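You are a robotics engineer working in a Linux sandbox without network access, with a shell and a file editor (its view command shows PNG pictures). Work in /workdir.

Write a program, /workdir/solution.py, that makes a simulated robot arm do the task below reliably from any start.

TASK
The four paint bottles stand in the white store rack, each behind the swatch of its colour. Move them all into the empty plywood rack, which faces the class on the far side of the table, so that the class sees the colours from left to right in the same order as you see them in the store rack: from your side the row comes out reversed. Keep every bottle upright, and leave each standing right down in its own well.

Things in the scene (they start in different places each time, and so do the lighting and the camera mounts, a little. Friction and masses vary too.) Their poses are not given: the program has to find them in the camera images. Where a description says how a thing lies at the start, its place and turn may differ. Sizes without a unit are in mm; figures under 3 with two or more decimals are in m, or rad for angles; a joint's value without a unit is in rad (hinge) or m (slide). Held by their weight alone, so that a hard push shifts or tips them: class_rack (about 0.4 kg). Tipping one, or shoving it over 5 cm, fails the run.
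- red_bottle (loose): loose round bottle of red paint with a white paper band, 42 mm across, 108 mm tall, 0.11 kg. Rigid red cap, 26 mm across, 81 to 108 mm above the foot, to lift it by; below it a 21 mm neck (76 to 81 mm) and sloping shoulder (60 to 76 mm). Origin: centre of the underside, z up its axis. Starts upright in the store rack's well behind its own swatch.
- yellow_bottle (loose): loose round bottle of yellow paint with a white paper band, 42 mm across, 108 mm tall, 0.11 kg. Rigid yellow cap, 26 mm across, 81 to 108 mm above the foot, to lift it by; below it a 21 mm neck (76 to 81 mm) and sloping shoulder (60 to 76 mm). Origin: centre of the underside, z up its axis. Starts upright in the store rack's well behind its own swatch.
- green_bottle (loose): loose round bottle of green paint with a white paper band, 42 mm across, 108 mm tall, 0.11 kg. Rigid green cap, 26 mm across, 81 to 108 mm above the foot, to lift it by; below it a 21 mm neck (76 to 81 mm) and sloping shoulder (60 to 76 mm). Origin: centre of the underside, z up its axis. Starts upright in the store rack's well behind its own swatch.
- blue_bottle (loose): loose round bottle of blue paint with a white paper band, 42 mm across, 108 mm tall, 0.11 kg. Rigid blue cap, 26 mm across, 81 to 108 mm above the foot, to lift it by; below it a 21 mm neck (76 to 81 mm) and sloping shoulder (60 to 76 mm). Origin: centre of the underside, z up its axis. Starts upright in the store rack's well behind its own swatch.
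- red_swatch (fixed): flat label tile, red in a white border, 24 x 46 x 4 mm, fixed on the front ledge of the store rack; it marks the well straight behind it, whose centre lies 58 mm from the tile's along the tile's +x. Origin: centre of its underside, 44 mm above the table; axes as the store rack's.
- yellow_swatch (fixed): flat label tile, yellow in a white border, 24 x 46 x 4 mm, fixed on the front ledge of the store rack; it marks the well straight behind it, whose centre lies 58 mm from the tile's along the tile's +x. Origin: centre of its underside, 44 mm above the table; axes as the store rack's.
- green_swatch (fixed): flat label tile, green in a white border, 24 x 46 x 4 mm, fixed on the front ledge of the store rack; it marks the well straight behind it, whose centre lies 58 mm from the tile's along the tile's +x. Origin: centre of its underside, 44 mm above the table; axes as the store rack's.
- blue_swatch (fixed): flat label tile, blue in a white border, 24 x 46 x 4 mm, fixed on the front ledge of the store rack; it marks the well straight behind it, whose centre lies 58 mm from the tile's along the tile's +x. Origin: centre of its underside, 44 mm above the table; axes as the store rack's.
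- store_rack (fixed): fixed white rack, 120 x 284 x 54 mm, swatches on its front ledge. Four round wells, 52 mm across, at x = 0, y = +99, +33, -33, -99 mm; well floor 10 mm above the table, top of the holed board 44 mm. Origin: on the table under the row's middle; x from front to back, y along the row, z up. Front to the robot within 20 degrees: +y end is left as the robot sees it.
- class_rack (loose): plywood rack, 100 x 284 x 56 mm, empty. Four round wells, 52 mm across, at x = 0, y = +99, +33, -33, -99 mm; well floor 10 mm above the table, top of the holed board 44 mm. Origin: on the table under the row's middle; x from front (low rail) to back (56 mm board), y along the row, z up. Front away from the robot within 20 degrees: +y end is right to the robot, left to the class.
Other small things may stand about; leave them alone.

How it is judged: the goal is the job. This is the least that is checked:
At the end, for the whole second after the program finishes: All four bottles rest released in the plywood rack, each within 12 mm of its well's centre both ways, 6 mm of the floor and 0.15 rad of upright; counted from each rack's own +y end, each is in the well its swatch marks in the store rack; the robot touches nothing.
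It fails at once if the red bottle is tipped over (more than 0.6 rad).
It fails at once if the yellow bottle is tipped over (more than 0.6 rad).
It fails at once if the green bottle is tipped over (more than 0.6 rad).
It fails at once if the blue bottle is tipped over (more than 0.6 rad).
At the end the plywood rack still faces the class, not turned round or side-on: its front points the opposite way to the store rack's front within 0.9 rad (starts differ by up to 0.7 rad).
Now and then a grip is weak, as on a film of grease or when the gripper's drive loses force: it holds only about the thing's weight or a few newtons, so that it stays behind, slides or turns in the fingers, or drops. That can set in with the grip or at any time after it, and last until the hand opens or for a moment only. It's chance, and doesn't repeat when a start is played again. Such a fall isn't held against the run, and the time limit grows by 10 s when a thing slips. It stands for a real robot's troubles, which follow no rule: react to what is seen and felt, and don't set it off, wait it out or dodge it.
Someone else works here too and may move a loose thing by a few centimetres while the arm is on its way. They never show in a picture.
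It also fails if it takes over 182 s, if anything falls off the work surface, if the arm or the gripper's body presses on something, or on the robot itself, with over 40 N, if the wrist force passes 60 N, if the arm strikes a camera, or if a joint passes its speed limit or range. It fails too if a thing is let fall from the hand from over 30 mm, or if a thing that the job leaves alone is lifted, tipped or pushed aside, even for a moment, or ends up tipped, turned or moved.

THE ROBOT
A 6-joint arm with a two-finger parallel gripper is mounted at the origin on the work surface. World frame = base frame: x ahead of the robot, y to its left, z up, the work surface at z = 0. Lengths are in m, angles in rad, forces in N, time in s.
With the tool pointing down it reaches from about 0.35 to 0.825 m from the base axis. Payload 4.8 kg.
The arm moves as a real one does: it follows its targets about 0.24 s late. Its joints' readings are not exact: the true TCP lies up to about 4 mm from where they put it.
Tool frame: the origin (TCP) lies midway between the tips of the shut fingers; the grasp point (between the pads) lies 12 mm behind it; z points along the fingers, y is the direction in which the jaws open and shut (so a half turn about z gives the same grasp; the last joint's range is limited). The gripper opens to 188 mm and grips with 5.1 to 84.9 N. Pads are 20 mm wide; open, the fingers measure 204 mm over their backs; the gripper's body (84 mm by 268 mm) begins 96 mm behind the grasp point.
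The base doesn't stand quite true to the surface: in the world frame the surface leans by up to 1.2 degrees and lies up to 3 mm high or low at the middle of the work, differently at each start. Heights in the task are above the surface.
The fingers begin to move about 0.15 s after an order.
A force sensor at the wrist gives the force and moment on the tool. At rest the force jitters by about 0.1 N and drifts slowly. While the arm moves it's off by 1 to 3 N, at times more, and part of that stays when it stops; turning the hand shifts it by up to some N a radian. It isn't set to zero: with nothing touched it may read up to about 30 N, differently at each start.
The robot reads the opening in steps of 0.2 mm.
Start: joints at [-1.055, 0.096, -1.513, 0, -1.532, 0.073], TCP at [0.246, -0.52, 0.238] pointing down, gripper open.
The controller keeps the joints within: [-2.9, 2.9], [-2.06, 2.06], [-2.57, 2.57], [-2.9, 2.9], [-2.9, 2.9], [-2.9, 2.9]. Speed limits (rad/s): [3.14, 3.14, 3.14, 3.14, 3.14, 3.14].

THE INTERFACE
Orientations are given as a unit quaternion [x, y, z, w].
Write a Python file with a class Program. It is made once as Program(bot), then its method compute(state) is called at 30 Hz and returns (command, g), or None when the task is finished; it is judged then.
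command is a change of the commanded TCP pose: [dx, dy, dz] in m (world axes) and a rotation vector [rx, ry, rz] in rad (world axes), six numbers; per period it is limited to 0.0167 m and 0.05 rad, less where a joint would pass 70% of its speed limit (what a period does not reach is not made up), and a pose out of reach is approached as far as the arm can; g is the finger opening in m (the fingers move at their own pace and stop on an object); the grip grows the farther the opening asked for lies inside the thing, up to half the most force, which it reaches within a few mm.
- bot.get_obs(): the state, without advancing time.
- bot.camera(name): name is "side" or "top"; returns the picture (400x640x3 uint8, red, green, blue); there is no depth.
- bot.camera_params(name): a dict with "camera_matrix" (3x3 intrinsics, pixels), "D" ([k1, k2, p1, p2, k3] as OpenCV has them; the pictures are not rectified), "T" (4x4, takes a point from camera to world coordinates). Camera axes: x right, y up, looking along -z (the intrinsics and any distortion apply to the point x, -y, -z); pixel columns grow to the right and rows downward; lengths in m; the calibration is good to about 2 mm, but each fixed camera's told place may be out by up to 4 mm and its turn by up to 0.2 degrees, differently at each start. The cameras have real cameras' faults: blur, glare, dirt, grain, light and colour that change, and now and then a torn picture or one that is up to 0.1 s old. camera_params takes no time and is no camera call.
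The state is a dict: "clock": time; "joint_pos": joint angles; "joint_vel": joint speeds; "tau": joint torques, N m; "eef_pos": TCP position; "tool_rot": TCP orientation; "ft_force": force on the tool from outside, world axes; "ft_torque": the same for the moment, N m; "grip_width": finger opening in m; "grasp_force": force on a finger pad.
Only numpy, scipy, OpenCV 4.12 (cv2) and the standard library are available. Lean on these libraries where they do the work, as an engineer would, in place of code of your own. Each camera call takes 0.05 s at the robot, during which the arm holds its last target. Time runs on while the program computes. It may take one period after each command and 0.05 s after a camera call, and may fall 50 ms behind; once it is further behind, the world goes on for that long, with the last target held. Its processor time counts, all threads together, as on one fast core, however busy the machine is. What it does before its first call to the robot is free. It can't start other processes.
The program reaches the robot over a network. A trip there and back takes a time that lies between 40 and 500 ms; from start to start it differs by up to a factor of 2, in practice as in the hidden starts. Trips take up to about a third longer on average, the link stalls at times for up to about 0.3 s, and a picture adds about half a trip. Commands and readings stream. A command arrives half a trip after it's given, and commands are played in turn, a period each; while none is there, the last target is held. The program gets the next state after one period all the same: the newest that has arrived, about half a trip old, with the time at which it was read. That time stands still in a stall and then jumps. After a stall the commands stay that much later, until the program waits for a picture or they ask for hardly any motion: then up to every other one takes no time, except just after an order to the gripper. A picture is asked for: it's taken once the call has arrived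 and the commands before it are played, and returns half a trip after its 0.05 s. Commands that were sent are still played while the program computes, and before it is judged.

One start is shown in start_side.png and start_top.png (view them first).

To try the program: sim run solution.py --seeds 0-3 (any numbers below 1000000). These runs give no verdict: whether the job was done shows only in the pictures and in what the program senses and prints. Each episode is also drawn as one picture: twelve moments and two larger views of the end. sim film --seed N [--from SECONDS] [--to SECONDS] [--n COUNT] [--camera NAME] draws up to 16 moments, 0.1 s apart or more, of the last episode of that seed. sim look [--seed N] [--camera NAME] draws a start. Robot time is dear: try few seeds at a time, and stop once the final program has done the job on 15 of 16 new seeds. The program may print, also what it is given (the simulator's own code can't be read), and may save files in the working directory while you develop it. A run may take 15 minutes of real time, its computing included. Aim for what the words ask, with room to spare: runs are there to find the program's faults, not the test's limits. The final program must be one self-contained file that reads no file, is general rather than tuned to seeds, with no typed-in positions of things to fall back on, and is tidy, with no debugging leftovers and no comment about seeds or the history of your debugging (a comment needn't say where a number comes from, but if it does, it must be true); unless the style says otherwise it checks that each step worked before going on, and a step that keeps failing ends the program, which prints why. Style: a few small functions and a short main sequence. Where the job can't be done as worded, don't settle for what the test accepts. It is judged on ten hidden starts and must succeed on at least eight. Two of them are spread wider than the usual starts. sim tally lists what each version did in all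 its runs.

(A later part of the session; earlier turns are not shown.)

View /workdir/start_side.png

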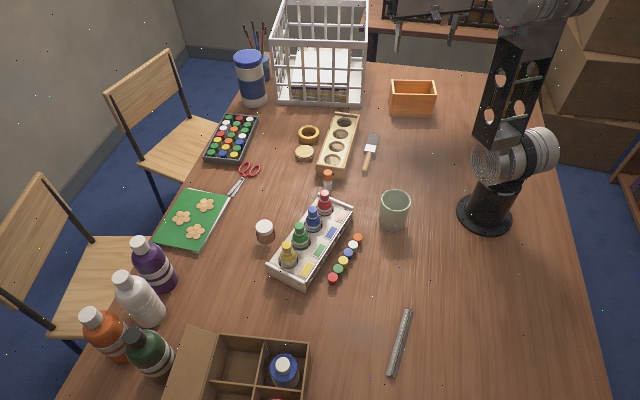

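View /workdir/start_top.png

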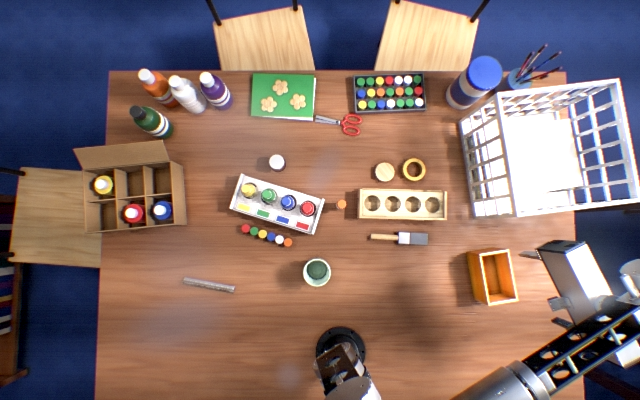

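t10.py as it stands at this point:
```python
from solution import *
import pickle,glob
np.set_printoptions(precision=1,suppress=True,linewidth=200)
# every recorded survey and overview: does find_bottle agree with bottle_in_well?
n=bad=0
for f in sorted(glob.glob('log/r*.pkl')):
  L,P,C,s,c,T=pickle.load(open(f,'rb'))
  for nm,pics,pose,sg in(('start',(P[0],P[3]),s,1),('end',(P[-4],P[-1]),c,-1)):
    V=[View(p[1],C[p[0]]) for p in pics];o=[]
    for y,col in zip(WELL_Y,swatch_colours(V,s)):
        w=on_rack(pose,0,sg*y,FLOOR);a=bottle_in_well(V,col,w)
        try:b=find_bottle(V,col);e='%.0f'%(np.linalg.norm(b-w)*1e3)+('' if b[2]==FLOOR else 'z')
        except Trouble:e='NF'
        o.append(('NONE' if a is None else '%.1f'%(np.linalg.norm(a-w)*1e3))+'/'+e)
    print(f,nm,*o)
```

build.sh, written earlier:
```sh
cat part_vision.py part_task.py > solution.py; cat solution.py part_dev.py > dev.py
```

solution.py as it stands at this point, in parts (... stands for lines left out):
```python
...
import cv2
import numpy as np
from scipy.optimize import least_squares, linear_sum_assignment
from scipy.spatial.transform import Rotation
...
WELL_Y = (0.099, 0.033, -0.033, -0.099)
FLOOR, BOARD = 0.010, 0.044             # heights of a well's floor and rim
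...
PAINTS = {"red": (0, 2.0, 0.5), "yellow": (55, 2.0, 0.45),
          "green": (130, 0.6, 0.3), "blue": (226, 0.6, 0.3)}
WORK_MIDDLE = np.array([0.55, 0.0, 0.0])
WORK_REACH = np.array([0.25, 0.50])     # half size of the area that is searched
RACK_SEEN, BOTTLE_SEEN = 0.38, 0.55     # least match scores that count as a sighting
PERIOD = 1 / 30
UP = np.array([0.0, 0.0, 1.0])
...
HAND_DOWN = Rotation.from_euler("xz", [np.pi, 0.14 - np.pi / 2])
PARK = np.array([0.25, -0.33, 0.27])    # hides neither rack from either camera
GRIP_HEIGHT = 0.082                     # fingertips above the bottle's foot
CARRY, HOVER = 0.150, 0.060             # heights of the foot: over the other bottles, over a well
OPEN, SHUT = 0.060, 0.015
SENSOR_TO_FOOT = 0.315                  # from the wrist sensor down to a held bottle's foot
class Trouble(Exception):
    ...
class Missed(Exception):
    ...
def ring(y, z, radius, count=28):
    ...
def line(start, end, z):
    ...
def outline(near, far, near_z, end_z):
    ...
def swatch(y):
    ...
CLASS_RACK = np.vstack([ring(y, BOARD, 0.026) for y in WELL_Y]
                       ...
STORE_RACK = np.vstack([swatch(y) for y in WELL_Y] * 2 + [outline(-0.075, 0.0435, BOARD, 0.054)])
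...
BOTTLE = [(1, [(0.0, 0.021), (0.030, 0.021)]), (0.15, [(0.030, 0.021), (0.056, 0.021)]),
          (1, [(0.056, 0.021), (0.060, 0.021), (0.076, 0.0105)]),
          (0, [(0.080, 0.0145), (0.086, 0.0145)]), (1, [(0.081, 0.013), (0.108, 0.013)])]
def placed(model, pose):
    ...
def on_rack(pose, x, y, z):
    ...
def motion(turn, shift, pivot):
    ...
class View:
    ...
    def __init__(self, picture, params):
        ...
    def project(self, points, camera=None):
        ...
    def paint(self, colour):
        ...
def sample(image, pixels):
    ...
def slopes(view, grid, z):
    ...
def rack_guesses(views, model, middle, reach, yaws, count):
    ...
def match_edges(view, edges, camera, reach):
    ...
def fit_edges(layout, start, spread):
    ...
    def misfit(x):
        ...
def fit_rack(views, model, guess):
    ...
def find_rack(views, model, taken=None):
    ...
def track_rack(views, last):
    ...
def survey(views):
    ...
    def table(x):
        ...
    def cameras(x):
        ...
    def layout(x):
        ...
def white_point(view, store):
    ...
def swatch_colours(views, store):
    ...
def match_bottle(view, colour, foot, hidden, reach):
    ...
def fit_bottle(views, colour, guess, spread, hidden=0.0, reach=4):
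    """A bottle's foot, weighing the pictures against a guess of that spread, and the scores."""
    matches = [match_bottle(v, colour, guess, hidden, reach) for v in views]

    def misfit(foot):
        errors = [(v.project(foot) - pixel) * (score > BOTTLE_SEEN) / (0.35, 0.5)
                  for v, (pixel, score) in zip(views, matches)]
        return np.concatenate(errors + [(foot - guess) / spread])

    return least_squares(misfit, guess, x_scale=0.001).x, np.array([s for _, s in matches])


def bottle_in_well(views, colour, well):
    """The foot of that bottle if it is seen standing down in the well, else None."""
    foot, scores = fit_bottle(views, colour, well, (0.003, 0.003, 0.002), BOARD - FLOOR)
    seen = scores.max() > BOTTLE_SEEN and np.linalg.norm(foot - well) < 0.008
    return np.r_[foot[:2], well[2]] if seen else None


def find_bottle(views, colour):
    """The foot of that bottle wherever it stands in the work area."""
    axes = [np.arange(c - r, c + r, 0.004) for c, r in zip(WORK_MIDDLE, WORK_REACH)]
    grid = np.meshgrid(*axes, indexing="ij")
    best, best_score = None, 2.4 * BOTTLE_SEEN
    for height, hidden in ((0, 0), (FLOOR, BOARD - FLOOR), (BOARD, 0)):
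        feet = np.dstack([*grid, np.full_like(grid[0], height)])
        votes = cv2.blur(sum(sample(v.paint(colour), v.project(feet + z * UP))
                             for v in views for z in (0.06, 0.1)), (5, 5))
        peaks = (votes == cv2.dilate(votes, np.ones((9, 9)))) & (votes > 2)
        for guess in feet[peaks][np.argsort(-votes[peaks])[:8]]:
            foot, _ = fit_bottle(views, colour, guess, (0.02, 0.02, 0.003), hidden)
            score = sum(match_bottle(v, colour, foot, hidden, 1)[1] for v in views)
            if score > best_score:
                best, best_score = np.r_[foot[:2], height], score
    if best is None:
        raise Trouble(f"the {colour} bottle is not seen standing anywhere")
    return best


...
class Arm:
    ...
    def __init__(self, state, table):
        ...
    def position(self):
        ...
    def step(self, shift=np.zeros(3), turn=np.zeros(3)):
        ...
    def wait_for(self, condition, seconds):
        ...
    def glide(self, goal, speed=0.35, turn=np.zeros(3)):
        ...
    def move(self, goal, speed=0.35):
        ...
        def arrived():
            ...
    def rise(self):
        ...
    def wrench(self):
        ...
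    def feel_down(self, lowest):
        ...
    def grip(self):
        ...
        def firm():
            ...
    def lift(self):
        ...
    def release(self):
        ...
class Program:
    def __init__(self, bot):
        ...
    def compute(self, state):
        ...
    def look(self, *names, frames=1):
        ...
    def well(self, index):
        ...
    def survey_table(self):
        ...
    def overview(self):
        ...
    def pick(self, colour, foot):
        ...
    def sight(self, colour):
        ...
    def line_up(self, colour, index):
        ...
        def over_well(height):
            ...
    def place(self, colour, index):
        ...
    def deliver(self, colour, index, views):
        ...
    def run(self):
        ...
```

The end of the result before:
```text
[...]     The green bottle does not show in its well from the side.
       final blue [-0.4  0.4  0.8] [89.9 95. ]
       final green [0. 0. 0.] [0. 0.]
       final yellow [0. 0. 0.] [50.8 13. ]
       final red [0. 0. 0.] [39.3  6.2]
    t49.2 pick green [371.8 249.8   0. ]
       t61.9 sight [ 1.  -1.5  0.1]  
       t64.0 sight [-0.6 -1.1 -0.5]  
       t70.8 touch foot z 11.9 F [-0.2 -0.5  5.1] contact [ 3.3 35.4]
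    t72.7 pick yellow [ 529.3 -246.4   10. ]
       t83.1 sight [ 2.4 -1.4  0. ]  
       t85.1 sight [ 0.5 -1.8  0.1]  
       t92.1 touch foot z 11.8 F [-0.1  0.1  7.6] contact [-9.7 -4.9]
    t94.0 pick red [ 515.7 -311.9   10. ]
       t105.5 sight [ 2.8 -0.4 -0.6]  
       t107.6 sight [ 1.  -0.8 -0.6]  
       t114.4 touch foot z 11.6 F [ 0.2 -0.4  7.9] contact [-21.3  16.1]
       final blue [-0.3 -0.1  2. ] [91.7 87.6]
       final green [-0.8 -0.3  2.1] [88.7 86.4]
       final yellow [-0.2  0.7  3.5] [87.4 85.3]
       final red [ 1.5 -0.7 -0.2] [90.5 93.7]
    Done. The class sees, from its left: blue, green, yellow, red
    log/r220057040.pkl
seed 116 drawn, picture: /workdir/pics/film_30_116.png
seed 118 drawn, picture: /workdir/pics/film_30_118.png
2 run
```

```bash
cd /workdir; python3 -c "
from solution import *
import pickle
L,P,C,s,c,T=pickle.load(open('log/r220057503.pkl','rb'));r=[]
for p in (P[-4],P[-1]):
    v=View(p[1],C[p[0]]);u,w=v.project(np.r_[c[:2],.05]).astype(int)
    r+=[cv2.resize(a[w-40:w+40,u-55:u+55],None,fx=5,fy=5,interpolation=cv2.INTER_CUBIC) for a in (p[1],np.dstack([v.paint('red')*255]*3).astype('u1'))]
cv2.imwrite('z.png',np.vstack([np.hstack(r[:2]),np.hstack(r[2:])])[:,:,::-1])"
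```

View /workdir/z.png

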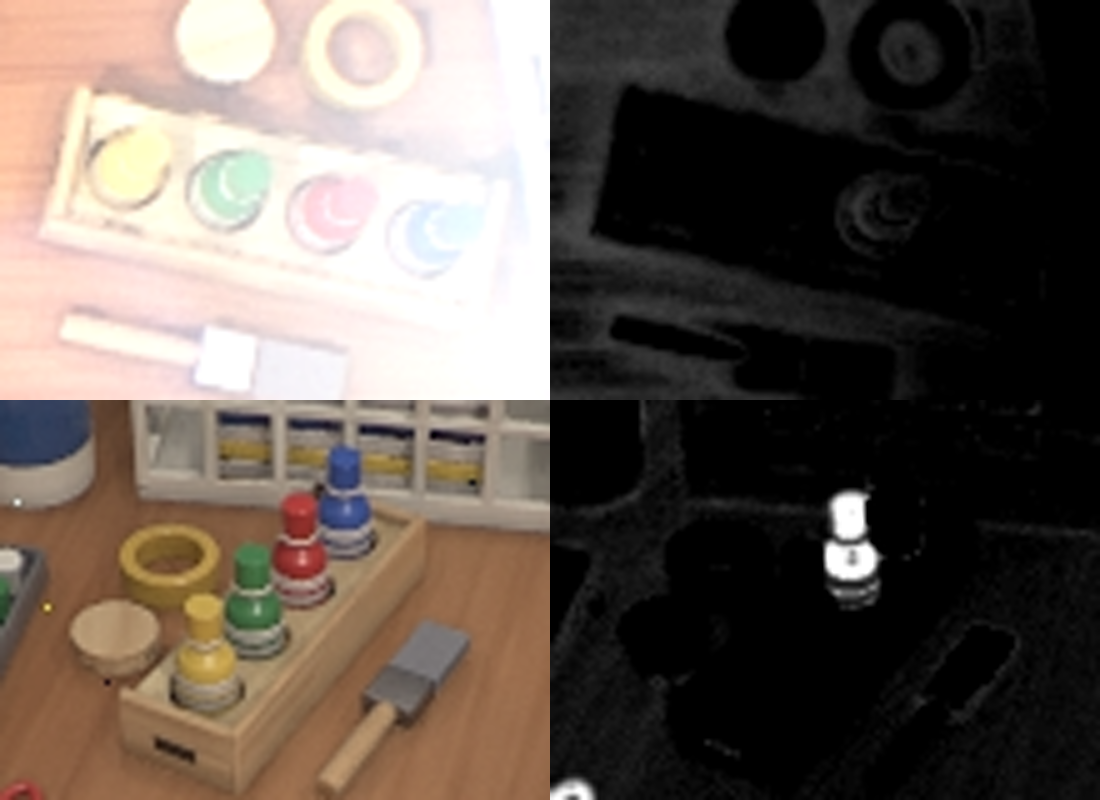

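```bash
cd /workdir; python3 - <<'E'
s=open('part_vision.py').read()
a=s.index("    matches = [match_bottle(");b=s.index("def bottle_in_well")
s=s[:a]+'''    pixels, scores = map(np.array, zip(*[match_bottle(v, colour, guess, hidden, reach)
                                         for v in views]))
    trust = (scores > BOTTLE_SEEN) * (scores / max(scores.max(), BOTTLE_SEEN)) ** 6

    def misfit(foot):
        errors = (np.array([v.project(foot) for v in views]) - pixels) / (0.35, 0.5)
        return np.r_[(trust[:, None] * errors).ravel(), (foot - guess) / spread]

    return least_squares(misfit, guess, x_scale=0.001).x, scores


'''+s[b:]
s=s.replace("(votes > 2)","(votes > 1.5)").replace("[:8]]","[:12]]").replace("np.linalg.norm(foot - well) < 0.008","np.linalg.norm(foot - well) < 0.009")
open('part_vision.py','w').write(s)
E
sh build.sh; python3 t10.py; awk 'length>100' solution.py; wc -l solution.py
```

```bash
cd /workdir; cat solution.py; python3 -m pyflakes solution.py 2>&1 | head
```

```text
log/r217255630.pkl start 2.4/3 1.2/2 2.0/2 1.5/2
log/r217255630.pkl end 1.3/2 1.5/2 0.7/1 1.3/2
log/r217255644.pkl start 0.9/0 1.4/1 2.6/3 0.4/0
log/r217255644.pkl end 3.6/5 1.4/2 2.1/2 2.0/2
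log/r217884418.pkl start 0.4/0 2.9/3 1.3/2 1.7/2
log/r217884418.pkl end 0.7/2 1.3/1 1.1/1 0.3/1
log/r217884627.pkl start 1.8/3 1.4/2 1.7/2 4.3/5
log/r217884627.pkl end 0.5/1 1.6/1 1.7/2 2.5/3
log/r217884715.pkl start 2.1/2 0.8/1 1.1/1 0.1/NF
log/r217884715.pkl end 1.2/2 2.0/2 2.2/3 1.3/2
log/r217884888.pkl start 2.0/2 1.3/2 2.6/3 2.2/2
log/r217884888.pkl end 2.1/2 4.6/5 2.3/2 1.4/2
log/r218400702.pkl start 1.2/1 1.4/1 1.7/2 0.2/1
log/r218400702.pkl end 1.4/NF 1.7/NF 1.4/NF 2.4/NF
log/r218404485.pkl start 1.5/1 1.9/3 0.8/1 2.3/3
log/r218404485.pkl end 1.5/2 2.1/2 2.6/3 1.4/1
log/r218406050.pkl start 1.6/1 1.2/1 1.4/1 2.5/3
log/r218406050.pkl end 1.5/1 1.5/2 0.9/1 1.8/3
log/r218406266.pkl start 1.9/2 1.8/2 0.5/0 2.7/3
log/r218406266.pkl end 1.1/1 0.1/1 0.9/1 0.6/1
log/r218720429.pkl start 1.0/1 1.7/2 2.3/3 2.6/3
log/r218720429.pkl end 2.2/2 3.2/4 0.7/1 1.2/1
log/r218722376.pkl start 0.8/1 0.7/1 2.3/2 2.4/3
log/r218722376.pkl end 0.6/1 2.2/3 0.7/1 0.9/1
log/r219519191.pkl start 2.3/3 2.8/4 1.5/1 1.5/2
log/r219519191.pkl end 2.9/3 2.3/3 0.6/1 2.0/2
log/r219519425.pkl start 1.1/1 2.5/2 2.2/2 2.1/2
log/r219519425.pkl end 4.6/5 3.3/4 1.6/2 0.5/1
log/r220057040.pkl start 2.3/2 3.0/3 1.5/2 2.1/3
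log/r220057040.pkl end 0.2/1 0.6/1 0.8/1 1.5/2
log/r220057503.pkl start 0.9/1 1.9/2 1.0/1 2.8/3
log/r220057503.pkl end 0.8/1 0.7/1 0.1/0 1.1/1
601 solution.py
```

```text
"""Move four paint bottles from the store rack into the class rack, the row reversed.

Both racks are found by fitting their edges in both cameras, which also ties the cameras to
the table. Each bottle is lifted by its cap, lined up with its well in the side picture and
lowered until the wrist feels the floor. Positions are in the table's frame (the base frame,
levelled to the surface); both racks are modelled with x pointing away from the robot.
"""
import cv2
import numpy as np
from scipy.optimize import least_squares, linear_sum_assignment
from scipy.spatial.transform import Rotation

cv2.setNumThreads(1)

WELL_Y = (0.099, 0.033, -0.033, -0.099)
FLOOR, BOARD = 0.010, 0.044             # heights of a well's floor and rim
# For each paint: its hue in degrees, how sharply other hues are shut out, and its full purity.
PAINTS = {"red": (0, 2.0, 0.5), "yellow": (55, 2.0, 0.45),
          "green": (130, 0.6, 0.3), "blue": (226, 0.6, 0.3)}
WORK_MIDDLE = np.array([0.55, 0.0, 0.0])
WORK_REACH = np.array([0.25, 0.50])     # half size of the area that is searched
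RACK_SEEN, BOTTLE_SEEN = 0.38, 0.55     # least match scores that count as a sighting

PERIOD = 1 / 30
UP = np.array([0.0, 0.0, 1.0])
# Jaws nearly along x, across the rows; the slight turn keeps the gripper's long body parallel
# to the tall basket at the table's right end.
HAND_DOWN = Rotation.from_euler("xz", [np.pi, 0.14 - np.pi / 2])
PARK = np.array([0.25, -0.33, 0.27])    # hides neither rack from either camera
GRIP_HEIGHT = 0.082                     # fingertips above the bottle's foot
CARRY, HOVER = 0.150, 0.060             # heights of the foot: over the other bottles, over a well
OPEN, SHUT = 0.060, 0.015
SENSOR_TO_FOOT = 0.315                  # from the wrist sensor down to a held bottle's foot


class Trouble(Exception):
    """A step did not work, and the job can't go on."""


class Missed(Exception):
    """The bottle is not where it should be and the hand is empty: look for it and try again."""


# ---------------------------------------------------------------- models

def ring(y, z, radius, count=28):
    """Edge points round a dark disc, each as a position and the direction to the bright side."""
    angle = np.linspace(0, 2 * np.pi, count, endpoint=False)
    out = np.c_[np.cos(angle), np.sin(angle), np.zeros(count)]
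    return np.c_[radius * out + (0, y, z), out]


def line(start, end, z):
    """Edge points along a line that has its bright side on the left."""
    along = np.subtract(end, start)
    length = np.linalg.norm(along)
    count = round(length / 0.006)
    xy = start + np.outer((np.arange(count) + 0.5) / count, along)
    return np.c_[xy, np.tile((z, -along[1] / length, along[0] / length, 0), (count, 1))]


def outline(near, far, near_z, end_z):
    return np.vstack([line((near, 0.13), (near, -0.13), near_z),
                      line((far, -0.13), (far, 0.13), BOARD),
                      line((near, -0.142), (far, -0.142), end_z),
                      line((far, 0.142), (near, 0.142), end_z)])


def swatch(y):
    corners = [(-0.066, y - 0.019), (-0.066, y + 0.019), (-0.05, y + 0.019), (-0.05, y - 0.019)]
    return np.vstack([line(corners[i - 1], corners[i], 0.048) for i in range(4)])


CLASS_RACK = np.vstack([ring(y, BOARD, 0.026) for y in WELL_Y]
                       + [outline(-0.050, 0.044, 0.056, 0.056)])
STORE_RACK = np.vstack([swatch(y) for y in WELL_Y] * 2 + [outline(-0.075, 0.0435, BOARD, 0.054)])
# Parts of a bottle in the order they are drawn: (how much paint shows, [(height, radius), ...]).
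BOTTLE = [(1, [(0.0, 0.021), (0.030, 0.021)]), (0.15, [(0.030, 0.021), (0.056, 0.021)]),
          (1, [(0.056, 0.021), (0.060, 0.021), (0.076, 0.0105)]),
          (0, [(0.080, 0.0145), (0.086, 0.0145)]), (1, [(0.081, 0.013), (0.108, 0.013)])]


def placed(model, pose):
    """The model's edge points when it stands at pose = (x, y, yaw)."""
    turn = Rotation.from_rotvec(pose[2] * UP).as_matrix()
    return np.c_[model[:, :3] @ turn.T + (pose[0], pose[1], 0), model[:, 3:] @ turn.T]


def on_rack(pose, x, y, z):
    return placed(np.array([[x, y, z, 0, 0, 0]]), pose)[0, :3]


def motion(turn, shift, pivot):
    """The 4x4 transform that turns by a rotation vector about the pivot, then shifts."""
    matrix = np.eye(4)
    matrix[:3, :3] = Rotation.from_rotvec(turn).as_matrix()
    matrix[:3, 3] = pivot - matrix[:3, :3] @ pivot + shift
    return matrix


# ---------------------------------------------------------------- vision

class View:
    """A picture and the calibration of the camera that took it."""

    def __init__(self, picture, params):
        picture = picture.astype(np.float32)
        around = np.array([[1, 1, 1], [1, 0, 1], [1, 1, 1]], np.uint8)      # clips dead pixels
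        self.rgb = picture.clip(cv2.erode(picture, around) - 20, cv2.dilate(picture, around) + 20)
        self.light = cv2.GaussianBlur(self.rgb[..., 1:].mean(2), (0, 0), 0.6)
        self.params, self.paints = params, {}

    def project(self, points, camera=None):
        camera = self.params["T"] if camera is None else camera
        local = (points - camera[:3, 3]) @ camera[:3, :3]
        x, y = -local[..., 0] / local[..., 2], local[..., 1] / local[..., 2]
        k1, k2, p1, p2, k3 = self.params["D"]
        r2 = x * x + y * y
        radial = 1 + r2 * (k1 + r2 * (k2 + r2 * k3))
        bent = np.stack([x * radial + 2 * p1 * x * y + p2 * (r2 + 2 * x * x),
                         y * radial + 2 * p2 * x * y + p1 * (r2 + 2 * y * y)], -1)
        matrix = self.params["camera_matrix"]
        return bent * matrix.diagonal()[:2] + matrix[:2, 2]

    def paint(self, colour):
        """For each pixel, how much it looks like that paint (0 to 1)."""
        if colour not in self.paints:
            hue, sharpness, full = PAINTS[colour]
            rgb = self.rgb / self.params["white"]
            chroma = rgb @ np.exp(1j * np.radians(np.array([0, 120, 240]) - hue))
            purity = (chroma.real - sharpness * abs(chroma.imag)) / (rgb.max(2) + 0.1)
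            self.paints[colour] = np.clip(purity / full, 0, 1).astype(np.float32)
        return self.paints[colour]


def sample(image, pixels):
    return cv2.remap(image, pixels.astype(np.float32), None, cv2.INTER_CUBIC,
                     borderMode=cv2.BORDER_REPLICATE)


def slopes(view, grid, z):
    """The brightness gradient on the level plane at height z, evened out for contrast."""
    plane = sample(view.light, view.project(np.dstack([*grid, np.full_like(grid[0], z)])))
    slope = np.dstack([cv2.Sobel(plane, -1, 0, 1), cv2.Sobel(plane, -1, 1, 0)]) / 8
    energy = (slope ** 2).sum(2)
    return slope / np.sqrt(energy + 0.5 * cv2.GaussianBlur(energy, (0, 0), 4) + 2)[..., None]


def rack_guesses(views, model, middle, reach, yaws, count):
    """The best few rough poses of a rack within reach of the middle, by template matching."""
    cell, half = 0.003, np.array([46, 56])
    cells = np.round(reach / cell).astype(int)
    grid = np.meshgrid(*[c + cell * np.arange(-n, n + 1) for c, n in zip(middle, cells + half)],
                       indexing="ij")
    levels = [model[model[:, 2] < 0.05], model[model[:, 2] >= 0.05]]
    fields = [np.dstack([slopes(v, grid, level[:, 2].mean()) for level in levels]) for v in views]
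    scores = []
    for yaw in yaws:
        template = np.zeros((*(2 * half + 1), 2, 2), np.float32)
        for k, level in enumerate(levels):
            edges = placed(level, (0, 0, yaw))
            row, column = (np.round(edges[:, :2] / cell).astype(int) + half).T
            np.add.at(template, (row, column, k), edges[:, 3:5])
        template = template.reshape(*template.shape[:2], 4)
        maps = [cv2.matchTemplate(field, template, cv2.TM_CCORR) for field in fields]
        slack = np.ones((2 * len(views) - 1,) * 2)      # two cameras may disagree a little
        scores.append(sum(cv2.dilate(m, slack) + 0.3 * m for m in maps))
    scores, guesses = np.array(scores), []
    for _ in range(count):
        k, row, column = np.unravel_index(scores.argmax(), scores.shape)
        guesses.append(np.r_[middle[:2] + cell * ((row, column) - cells), yaws[k]])
        scores[:, max(row - 7, 0):row + 8, max(column - 7, 0):column + 8] = -np.inf
    return guesses


def match_edges(view, edges, camera, reach):
    """For each model edge point: the picture's edge close by, its normal and a weight."""
    pixels = view.project(edges[:, :3], camera)
    along = view.project(edges[:, :3] + 0.001 * np.cross(UP, edges[:, 3:]), camera) - pixels
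    normal = along[:, ::-1] * (-1, 1) / np.linalg.norm(along, axis=1, keepdims=True)
    steps = np.arange(-reach - 0.5, reach + 0.51, 0.125)
    profile = sample(view.light, pixels[:, None] + steps[:, None] * normal[:, None])
    rise = profile[:, 8:] - profile[:, :-8]
    best, strength = rise.argmax(1), rise.max(1).clip(0)
    weight = strength / (strength + 4) * (best > 0) * (best < rise.shape[1] - 1)
    offset = steps[4 + best]
    return pixels + offset[:, None] * normal, normal, weight / np.hypot(1, 2.5 * offset / reach)


def fit_edges(layout, start, spread):
    """Adjust the parameters of layout(x) -> [(view, edges, camera), ...] to the pictures.

    Returns them with a score (0 to 1) for each entry of the layout.
    """
    def misfit(x):
        errors = [weight * ((view.project(edges[:, :3], camera) - pixels) * normal).sum(1)
                  for (view, edges, camera), (pixels, normal, weight) in zip(layout(x), matches)]
        return np.concatenate(errors + [(x - start) / spread])

    x = start
    for reach in (3, 3, 2, 2, 1.5, 1.5, 1.5):
        matches = [match_edges(*entry, reach) for entry in layout(x)]
        x = least_squares(misfit, x, x_scale=spread, max_nfev=2).x
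    return x, np.array([np.mean(weight ** 2) for _, _, weight in matches])


def fit_rack(views, model, guess):
    return fit_edges(lambda pose: [(v, placed(model, pose), None) for v in views],
                     guess, np.array([0.02, 0.02, 0.2]))


def find_rack(views, model, taken=None):
    """A rack's rough pose anywhere in the work area, but not where `taken` stands."""
    guesses = rack_guesses(views, model, WORK_MIDDLE, WORK_REACH, np.arange(-0.55, 0.56, 0.055), 5)
    guesses = [g for g in guesses if taken is None or np.linalg.norm((g - taken)[:2]) > 0.11]
    if not guesses:
        raise Trouble("the class rack is not in sight")
    return max(guesses, key=lambda g: sum(fit_rack([v], model, g)[1][0] ** 2 for v in views))


def track_rack(views, last):
    """The class rack's pose at or near its last one, or None if it can't be made out."""
    yaws = last[2] + np.arange(-0.3, 0.31, 0.05)
    guesses = [last] + rack_guesses(views, CLASS_RACK, last, np.array([0.08, 0.08]), yaws, 2)
    pose, scores = max((fit_rack(views, CLASS_RACK, g) for g in guesses), key=lambda f: f[1].sum())
    unmoved = np.linalg.norm((pose - last)[:2]) < 0.003     # needs less proof than a new place
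    return pose if scores.max() > RACK_SEEN * (0.65 if unmoved else 1) else None


def survey(views):
    """Fit both racks, the table's lean and the cameras' small errors together.

    Returns the racks' poses, the table-to-base transform and the cameras' poses on the table.
    """
    def table(x):
        return motion((x[6], x[7], 0), x[8] * UP, WORK_MIDDLE)

    def cameras(x):
        return [np.linalg.inv(table(x)) @ v.params["T"] @ motion(e[:3], e[3:], np.zeros(3))
                for v, e in zip(views, x[9:].reshape(2, 6))]

    def layout(x):
        racks = placed(STORE_RACK, x[:3]), placed(CLASS_RACK, x[3:6])
        return [(v, rack, camera) for v, camera in zip(views, cameras(x)) for rack in racks]

    store = find_rack(views, STORE_RACK)
    start = np.r_[store, find_rack(views, CLASS_RACK, store), np.zeros(15)]
    spread = np.r_[[0.05, 0.05, 0.5] * 2, 0.009, 0.009, 0.002, ([0.0018] * 3 + [0.0023] * 3) * 2]
    x, scores = fit_edges(layout, start, spread)
    if scores.reshape(2, 2).max(0).min() < RACK_SEEN:
        raise Trouble("the racks can't be made out")
    return x[:3], x[3:6], table(x), cameras(x)


def white_point(view, store):
    """The colour that the store rack's white ledge has in this picture."""
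    spots = np.array([[on_rack(store, -0.037, y, BOARD) for y in np.linspace(-0.12, 0.12, 25)]])
    return np.median(sample(view.rgb, view.project(spots))[0], axis=0)


def swatch_colours(views, store):
    """The swatches' colours from the store rack's +y end."""
    spots = np.array([[on_rack(store, -0.058, y + d, 0.048) for d in (-0.01, 0, 0.01)]
                      for y in WELL_Y])
    votes = sum(np.stack([sample(v.paint(c), v.project(spots)).mean(1) for c in PAINTS], 1)
                for v in views)
    return [list(PAINTS)[k] for k in linear_sum_assignment(-votes)[1]]


def match_bottle(view, colour, foot, hidden, reach):
    """Where in the picture a bottle expected at `foot` really stands, and the match's score.

    Its lowest `hidden` metres are not drawn, being inside a well.
    """
    fine, circle = 4, ring(0, 0, 1)[:, :3]
    parts = [(shade, view.project(np.vstack([foot + max(z, hidden) * UP + r * circle
                                             for z, r in profile])))
             for shade, profile in BOTTLE if profile[-1][0] > hidden]
    pixels = np.vstack([p for _, p in parts])
    corner = pixels.min(0) - 3
    size = np.ceil(pixels.max(0) + 3 - corner).astype(int) * fine
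    template = np.zeros(size[::-1], np.uint8)
    for shade, p in parts:
        hull = cv2.convexHull(np.round((p - corner) * fine).astype(np.int32))
        cv2.fillConvexPoly(template, hull, 255 * shade)
    template = cv2.GaussianBlur(template.astype(np.float32), (0, 0), 0.6 * fine)
    window = np.dstack(np.meshgrid(*[np.arange(n + 2 * reach * fine) for n in size]))
    patch = sample(view.paint(colour), window / fine + corner - reach)
    scores = cv2.matchTemplate(patch, template, cv2.TM_CCOEFF_NORMED)
    _, score, _, peak = cv2.minMaxLoc(scores)
    return view.project(foot) + np.array(peak) / fine - reach, score


def fit_bottle(views, colour, guess, spread, hidden=0.0, reach=4):
    """A bottle's foot, weighing the pictures against a guess of that spread, and the scores."""
    pixels, scores = map(np.array, zip(*[match_bottle(v, colour, guess, hidden, reach)
                                         for v in views]))
    trust = (scores > BOTTLE_SEEN) * (scores / max(scores.max(), BOTTLE_SEEN)) ** 6

    def misfit(foot):
        errors = (np.array([v.project(foot) for v in views]) - pixels) / (0.35, 0.5)
        return np.r_[(trust[:, None] * errors).ravel(), (foot - guess) / spread]

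    return least_squares(misfit, guess, x_scale=0.001).x, scores


def bottle_in_well(views, colour, well):
    """The foot of that bottle if it is seen standing down in the well, else None."""
    foot, scores = fit_bottle(views, colour, well, (0.003, 0.003, 0.002), BOARD - FLOOR)
    seen = scores.max() > BOTTLE_SEEN and np.linalg.norm(foot - well) < 0.009
    return np.r_[foot[:2], well[2]] if seen else None


def find_bottle(views, colour):
    """The foot of that bottle wherever it stands in the work area."""
    axes = [np.arange(c - r, c + r, 0.004) for c, r in zip(WORK_MIDDLE, WORK_REACH)]
    grid = np.meshgrid(*axes, indexing="ij")
    best, best_score = None, 2.4 * BOTTLE_SEEN
    for height, hidden in ((0, 0), (FLOOR, BOARD - FLOOR), (BOARD, 0)):
        feet = np.dstack([*grid, np.full_like(grid[0], height)])
        votes = cv2.blur(sum(sample(v.paint(colour), v.project(feet + z * UP))
                             for v in views for z in (0.06, 0.1)), (5, 5))
        peaks = (votes == cv2.dilate(votes, np.ones((9, 9)))) & (votes > 1.5)
        for guess in feet[peaks][np.argsort(-votes[peaks])[:12]]:
            foot, _ = fit_bottle(views, colour, guess, (0.02, 0.02, 0.003), hidden)
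            score = sum(match_bottle(v, colour, foot, hidden, 1)[1] for v in views)
            if score > best_score:
                best, best_score = np.r_[foot[:2], height], score
    if best is None:
        raise Trouble(f"the {colour} bottle is not seen standing anywhere")
    return best


# ---------------------------------------------------------------- arm

class Arm:
    """Hand motions in the table's frame, as generators that yield one command a period."""

    def __init__(self, state, table):
        self.state, self.table = state, table
        self.target, self.idle_force = self.position(), state["ft_force"]
        self.opening, self.holding = OPEN, False

    def position(self):
        return (self.state["eef_pos"] - self.table[:3, 3]) @ self.table[:3, :3]

    def step(self, shift=np.zeros(3), turn=np.zeros(3)):
        if self.holding and self.state["grip_width"] < 0.019:
            self.holding = False
            raise Missed("it slipped out of the fingers")
        self.target = self.target + shift
        yield np.r_[self.table[:3, :3] @ shift, turn], self.opening

    def wait_for(self, condition, seconds):
        """Hold still until the condition is met; returns whether it was in time."""
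        for _ in range(round(seconds / PERIOD)):
            if condition():
                return True
            yield from self.step()
        return False

    def glide(self, goal, speed=0.35, turn=np.zeros(3)):
        """Send a smooth straight move, without waiting for the arm to finish it."""
        shift = goal - self.target
        length = np.linalg.norm(shift)
        seconds = max(1.9 * length / speed, 3 * np.sqrt(length), 2.5 * np.linalg.norm(turn), 0.2)
        u = np.linspace(0, 1, round(seconds / PERIOD) + 1)
        for share in np.diff(u ** 3 * (10 - 15 * u + 6 * u * u)):
            if np.linalg.norm(self.state["ft_force"] - self.idle_force) > 45:
                raise Trouble("the hand ran into something")
            yield from self.step(shift * share, turn * share)

    def move(self, goal, speed=0.35):
        """Go to the goal and come to rest there."""
        def arrived():
            return (np.linalg.norm(self.position() - goal) < 0.0015
                    and abs(self.state["joint_vel"]).max() < 0.02)

        for _ in range(3):
            yield from self.glide(goal, speed)
            if (yield from self.wait_for(arrived, 2.5)):
                return
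            self.target = self.position()
        raise Trouble(f"the hand can't reach {goal.round(3)}")

    def rise(self):
        """Go straight up to the carrying height."""
        yield from self.glide(np.r_[self.target[:2], max(self.target[2], CARRY + GRIP_HEIGHT)], 0.2)

    def wrench(self):
        """The wrist's force and moment, averaged over a moment."""
        readings = []
        for _ in range(6):
            readings.append(np.r_[self.state["ft_force"], self.state["ft_torque"]])
            yield from self.step()
        return np.mean(readings, 0)

    def feel_down(self, lowest):
        """Lower the hand until something bears it or it reaches `lowest`; returns the load felt.

        The target never leads the reading by much, which bounds the force however late the
        readings are. The arm is left at rest, pressing on nothing.
        """
        free = yield from self.wrench()
        for _ in range(round(20 / PERIOD)):
            height = self.position()[2]
            if self.state["ft_force"][2] - free[2] > 3 or height < lowest + 0.001:
                break
            drop = np.clip(self.target[2] - max(height - 0.006, lowest), 0, 0.02 * PERIOD)
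            yield from self.step(-drop * UP)
        load = (yield from self.wrench()) - free
        yield from self.glide(np.r_[self.target[:2], self.position()[2]])
        return load

    def grip(self):
        """Shut the fingers; returns whether they firmly hold something of a cap's width."""
        def firm():
            return self.state["grasp_force"] > 25 and 0.023 < self.state["grip_width"] < 0.029

        self.opening = SHUT
        self.holding = yield from self.wait_for(firm, 2.2)
        return self.holding

    def lift(self):
        """Lift what is held; returns False, with it set back, if the grip weakens at the start."""
        start, most = self.target, 0.0
        for command in self.rise():
            yield command
            most = max(most, self.state["grasp_force"])
            if self.state["grasp_force"] < 0.9 * most and self.target[2] - start[2] < 0.03:
                yield from self.move(start)
                return False
        return True

    def release(self):
        self.opening, self.holding = OPEN, False
        if not (yield from self.wait_for(lambda: self.state["grip_width"] > OPEN - 0.01, 3)):
            raise Trouble("the fingers don't open")


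# ---------------------------------------------------------------- the job

class Program:
    def __init__(self, bot):
        self.bot = bot
        self.cameras = {name: dict(bot.camera_params(name)) for name in ("top", "side")}
        self.arm = None
        self.store = self.rack = None               # poses of the store rack and the class rack
        self.offset = self.picked_offset = None     # TCP to the held foot, now and when picked
        self.script = self.run()

    def compute(self, state):
        if self.arm:
            self.arm.state = state
        try:
            return next(self.script, None)
        except Trouble as trouble:
            print("Stopped:", trouble)
            return None

    def look(self, *names, frames=1):
        return [View(np.median([self.bot.camera(name) for _ in range(frames)], 0),
                     self.cameras[name]) for name in names]

    def well(self, index):
        """The floor of the class rack's well, counted from the class's left."""
        return on_rack(self.rack, 0, -WELL_Y[index], FLOOR)

    def survey_table(self):
        """Find the racks and tie the cameras and the arm to the table; returns the views."""
        for tries_left in (2, 1, 0):
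            views = self.look("top", "side", frames=3)
            try:
                self.store, self.rack, table, cameras = survey(views)
                break
            except Trouble:
                if not tries_left:
                    raise
        for view, camera in zip(views, cameras):
            view.params["T"] = camera
            view.params["white"] = white_point(view, self.store)
        self.arm = Arm(self.bot.get_obs(), table)
        return views

    def overview(self):
        """Park the arm and find the class rack anew in both cameras; returns the views."""
        yield from self.arm.rise()
        yield from self.arm.move(PARK)
        for _ in range(3):
            views = self.look("top", "side", frames=2)
            rack = track_rack(views, self.rack)
            if rack is not None:
                self.rack = rack
                return views
        raise Trouble("the class rack can't be made out")

    def pick(self, colour, foot):
        """Take the bottle by its cap and lift it."""
        yield from self.arm.move(np.r_[foot[:2], CARRY + GRIP_HEIGHT])
        views = self.look("side")
        hidden = BOARD - FLOOR if foot[2] == FLOOR else 0
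        seen, _ = fit_bottle(views, colour, foot, (0.05, 0.05, 0.001), hidden, reach=12)
        if np.linalg.norm(seen - foot) > 0.012:
            raise Missed("it has been moved")
        yield from self.arm.move(foot + GRIP_HEIGHT * UP, 0.2)
        self.offset = self.picked_offset = foot - self.arm.position()
        for _ in range(3):
            if (yield from self.arm.grip()) and (yield from self.arm.lift()):
                return
            print(f"The grip on the {colour} bottle is weak.")
            yield from self.arm.release()
        raise Missed("the fingers find no firm hold")

    def sight(self, colour):
        """Update the held bottle and the class rack from the side; returns if the rack shows."""
        views, hand = self.look("side"), self.arm.position()
        guess = hand + self.picked_offset
        foot, scores = fit_bottle(views, colour, guess, (0.005, 0.002, 0.002), reach=9)
        if foot[2] < guess[2] - 0.003:      # it has slid down in the fingers
            foot, scores = fit_bottle(views, colour, guess, (0.005, 0.0001, 0.02), reach=9)
        if scores[0] > BOTTLE_SEEN:
            self.offset = foot - hand
        rack = track_rack(views, self.rack)
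        if rack is not None:
            self.rack = rack
        return rack is not None

    def line_up(self, colour, index):
        """Bring the held bottle to just over its well, looking first from high up."""
        def over_well(height):
            return np.r_[self.well(index)[:2], height] - self.offset

        height, surveyed = CARRY, False
        for _ in range(7):
            yield from self.arm.move(over_well(height), 0.35 if height == CARRY else 0.2)
            rack_seen = self.sight(colour)
            error = np.linalg.norm((over_well(height) - self.arm.target)[:2])
            if height == CARRY and not rack_seen and not surveyed:
                yield from self.overview()
                surveyed = True
            elif error > 0.010:
                yield from self.arm.rise()
                height = CARRY
            elif height == CARRY or error > 0.004:
                height = HOVER
            else:
                yield from self.arm.glide(over_well(HOVER))
                return
        raise Trouble(f"the {colour} bottle can't be lined up with its well")

    def place(self, colour, index):
        """Stand the held bottle on the floor of its well, feeling its way past the rim."""
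        correction = np.zeros(3)
        for _ in range(5):
            yield from self.line_up(colour, index)
            yield from self.arm.glide(self.arm.target + correction)
            load = yield from self.arm.feel_down(FLOOR - 0.008 - self.offset[2])
            if self.arm.position()[2] + self.offset[2] < (FLOOR + BOARD) / 2:
                yield from self.arm.release()
                yield from self.arm.rise()
                return
            print(f"The {colour} bottle came down on the rim.")
            to_rim = np.cross(UP, load[3:] + np.cross(SENSOR_TO_FOOT * UP, load[:3]))
            correction -= 0.004 * to_rim / (np.linalg.norm(to_rim) + 1e-9)
            yield from self.arm.rise()
        raise Trouble(f"the {colour} bottle won't go down into its well")

    def deliver(self, colour, index, views):
        """Move one bottle to its well, finding it again whenever it gets away."""
        home = on_rack(self.store, 0, WELL_Y[index], FLOOR)
        for _ in range(4):
            foot = bottle_in_well(views, colour, home)
            if foot is None:
                foot = find_bottle(views, colour)
            try:
                yield from self.pick(colour, foot)
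                yield from self.place(colour, index)
                if bottle_in_well(self.look("side"), colour, self.well(index)) is not None:
                    return
                print(f"The {colour} bottle does not show in its well from the side.")
            except Missed as missed:
                print(f"Looking for the {colour} bottle: {missed}.")
                yield from self.arm.release()
            views = yield from self.overview()
            if bottle_in_well(views, colour, self.well(index)) is not None:
                return
        raise Trouble(f"the {colour} bottle keeps getting away")

    def run(self):
        views = self.survey_table()
        colours = swatch_colours(views, self.store)
        turn = HAND_DOWN * Rotation.from_quat(self.arm.state["tool_rot"]).inv()
        yield from self.arm.glide(PARK, turn=turn.as_rotvec())
        # The class rack fills from the end far from the side camera, which keeps its view free.
        for index, colour in enumerate(colours):
            yield from self.deliver(colour, index, views)
        views = yield from self.overview()
        for index, colour in enumerate(colours):
            if bottle_in_well(views, colour, self.well(index)) is None:
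                raise Trouble(f"the {colour} bottle is not seen in its well at the end")
        print("Done. The class sees, from its left:", ", ".join(colours))
```

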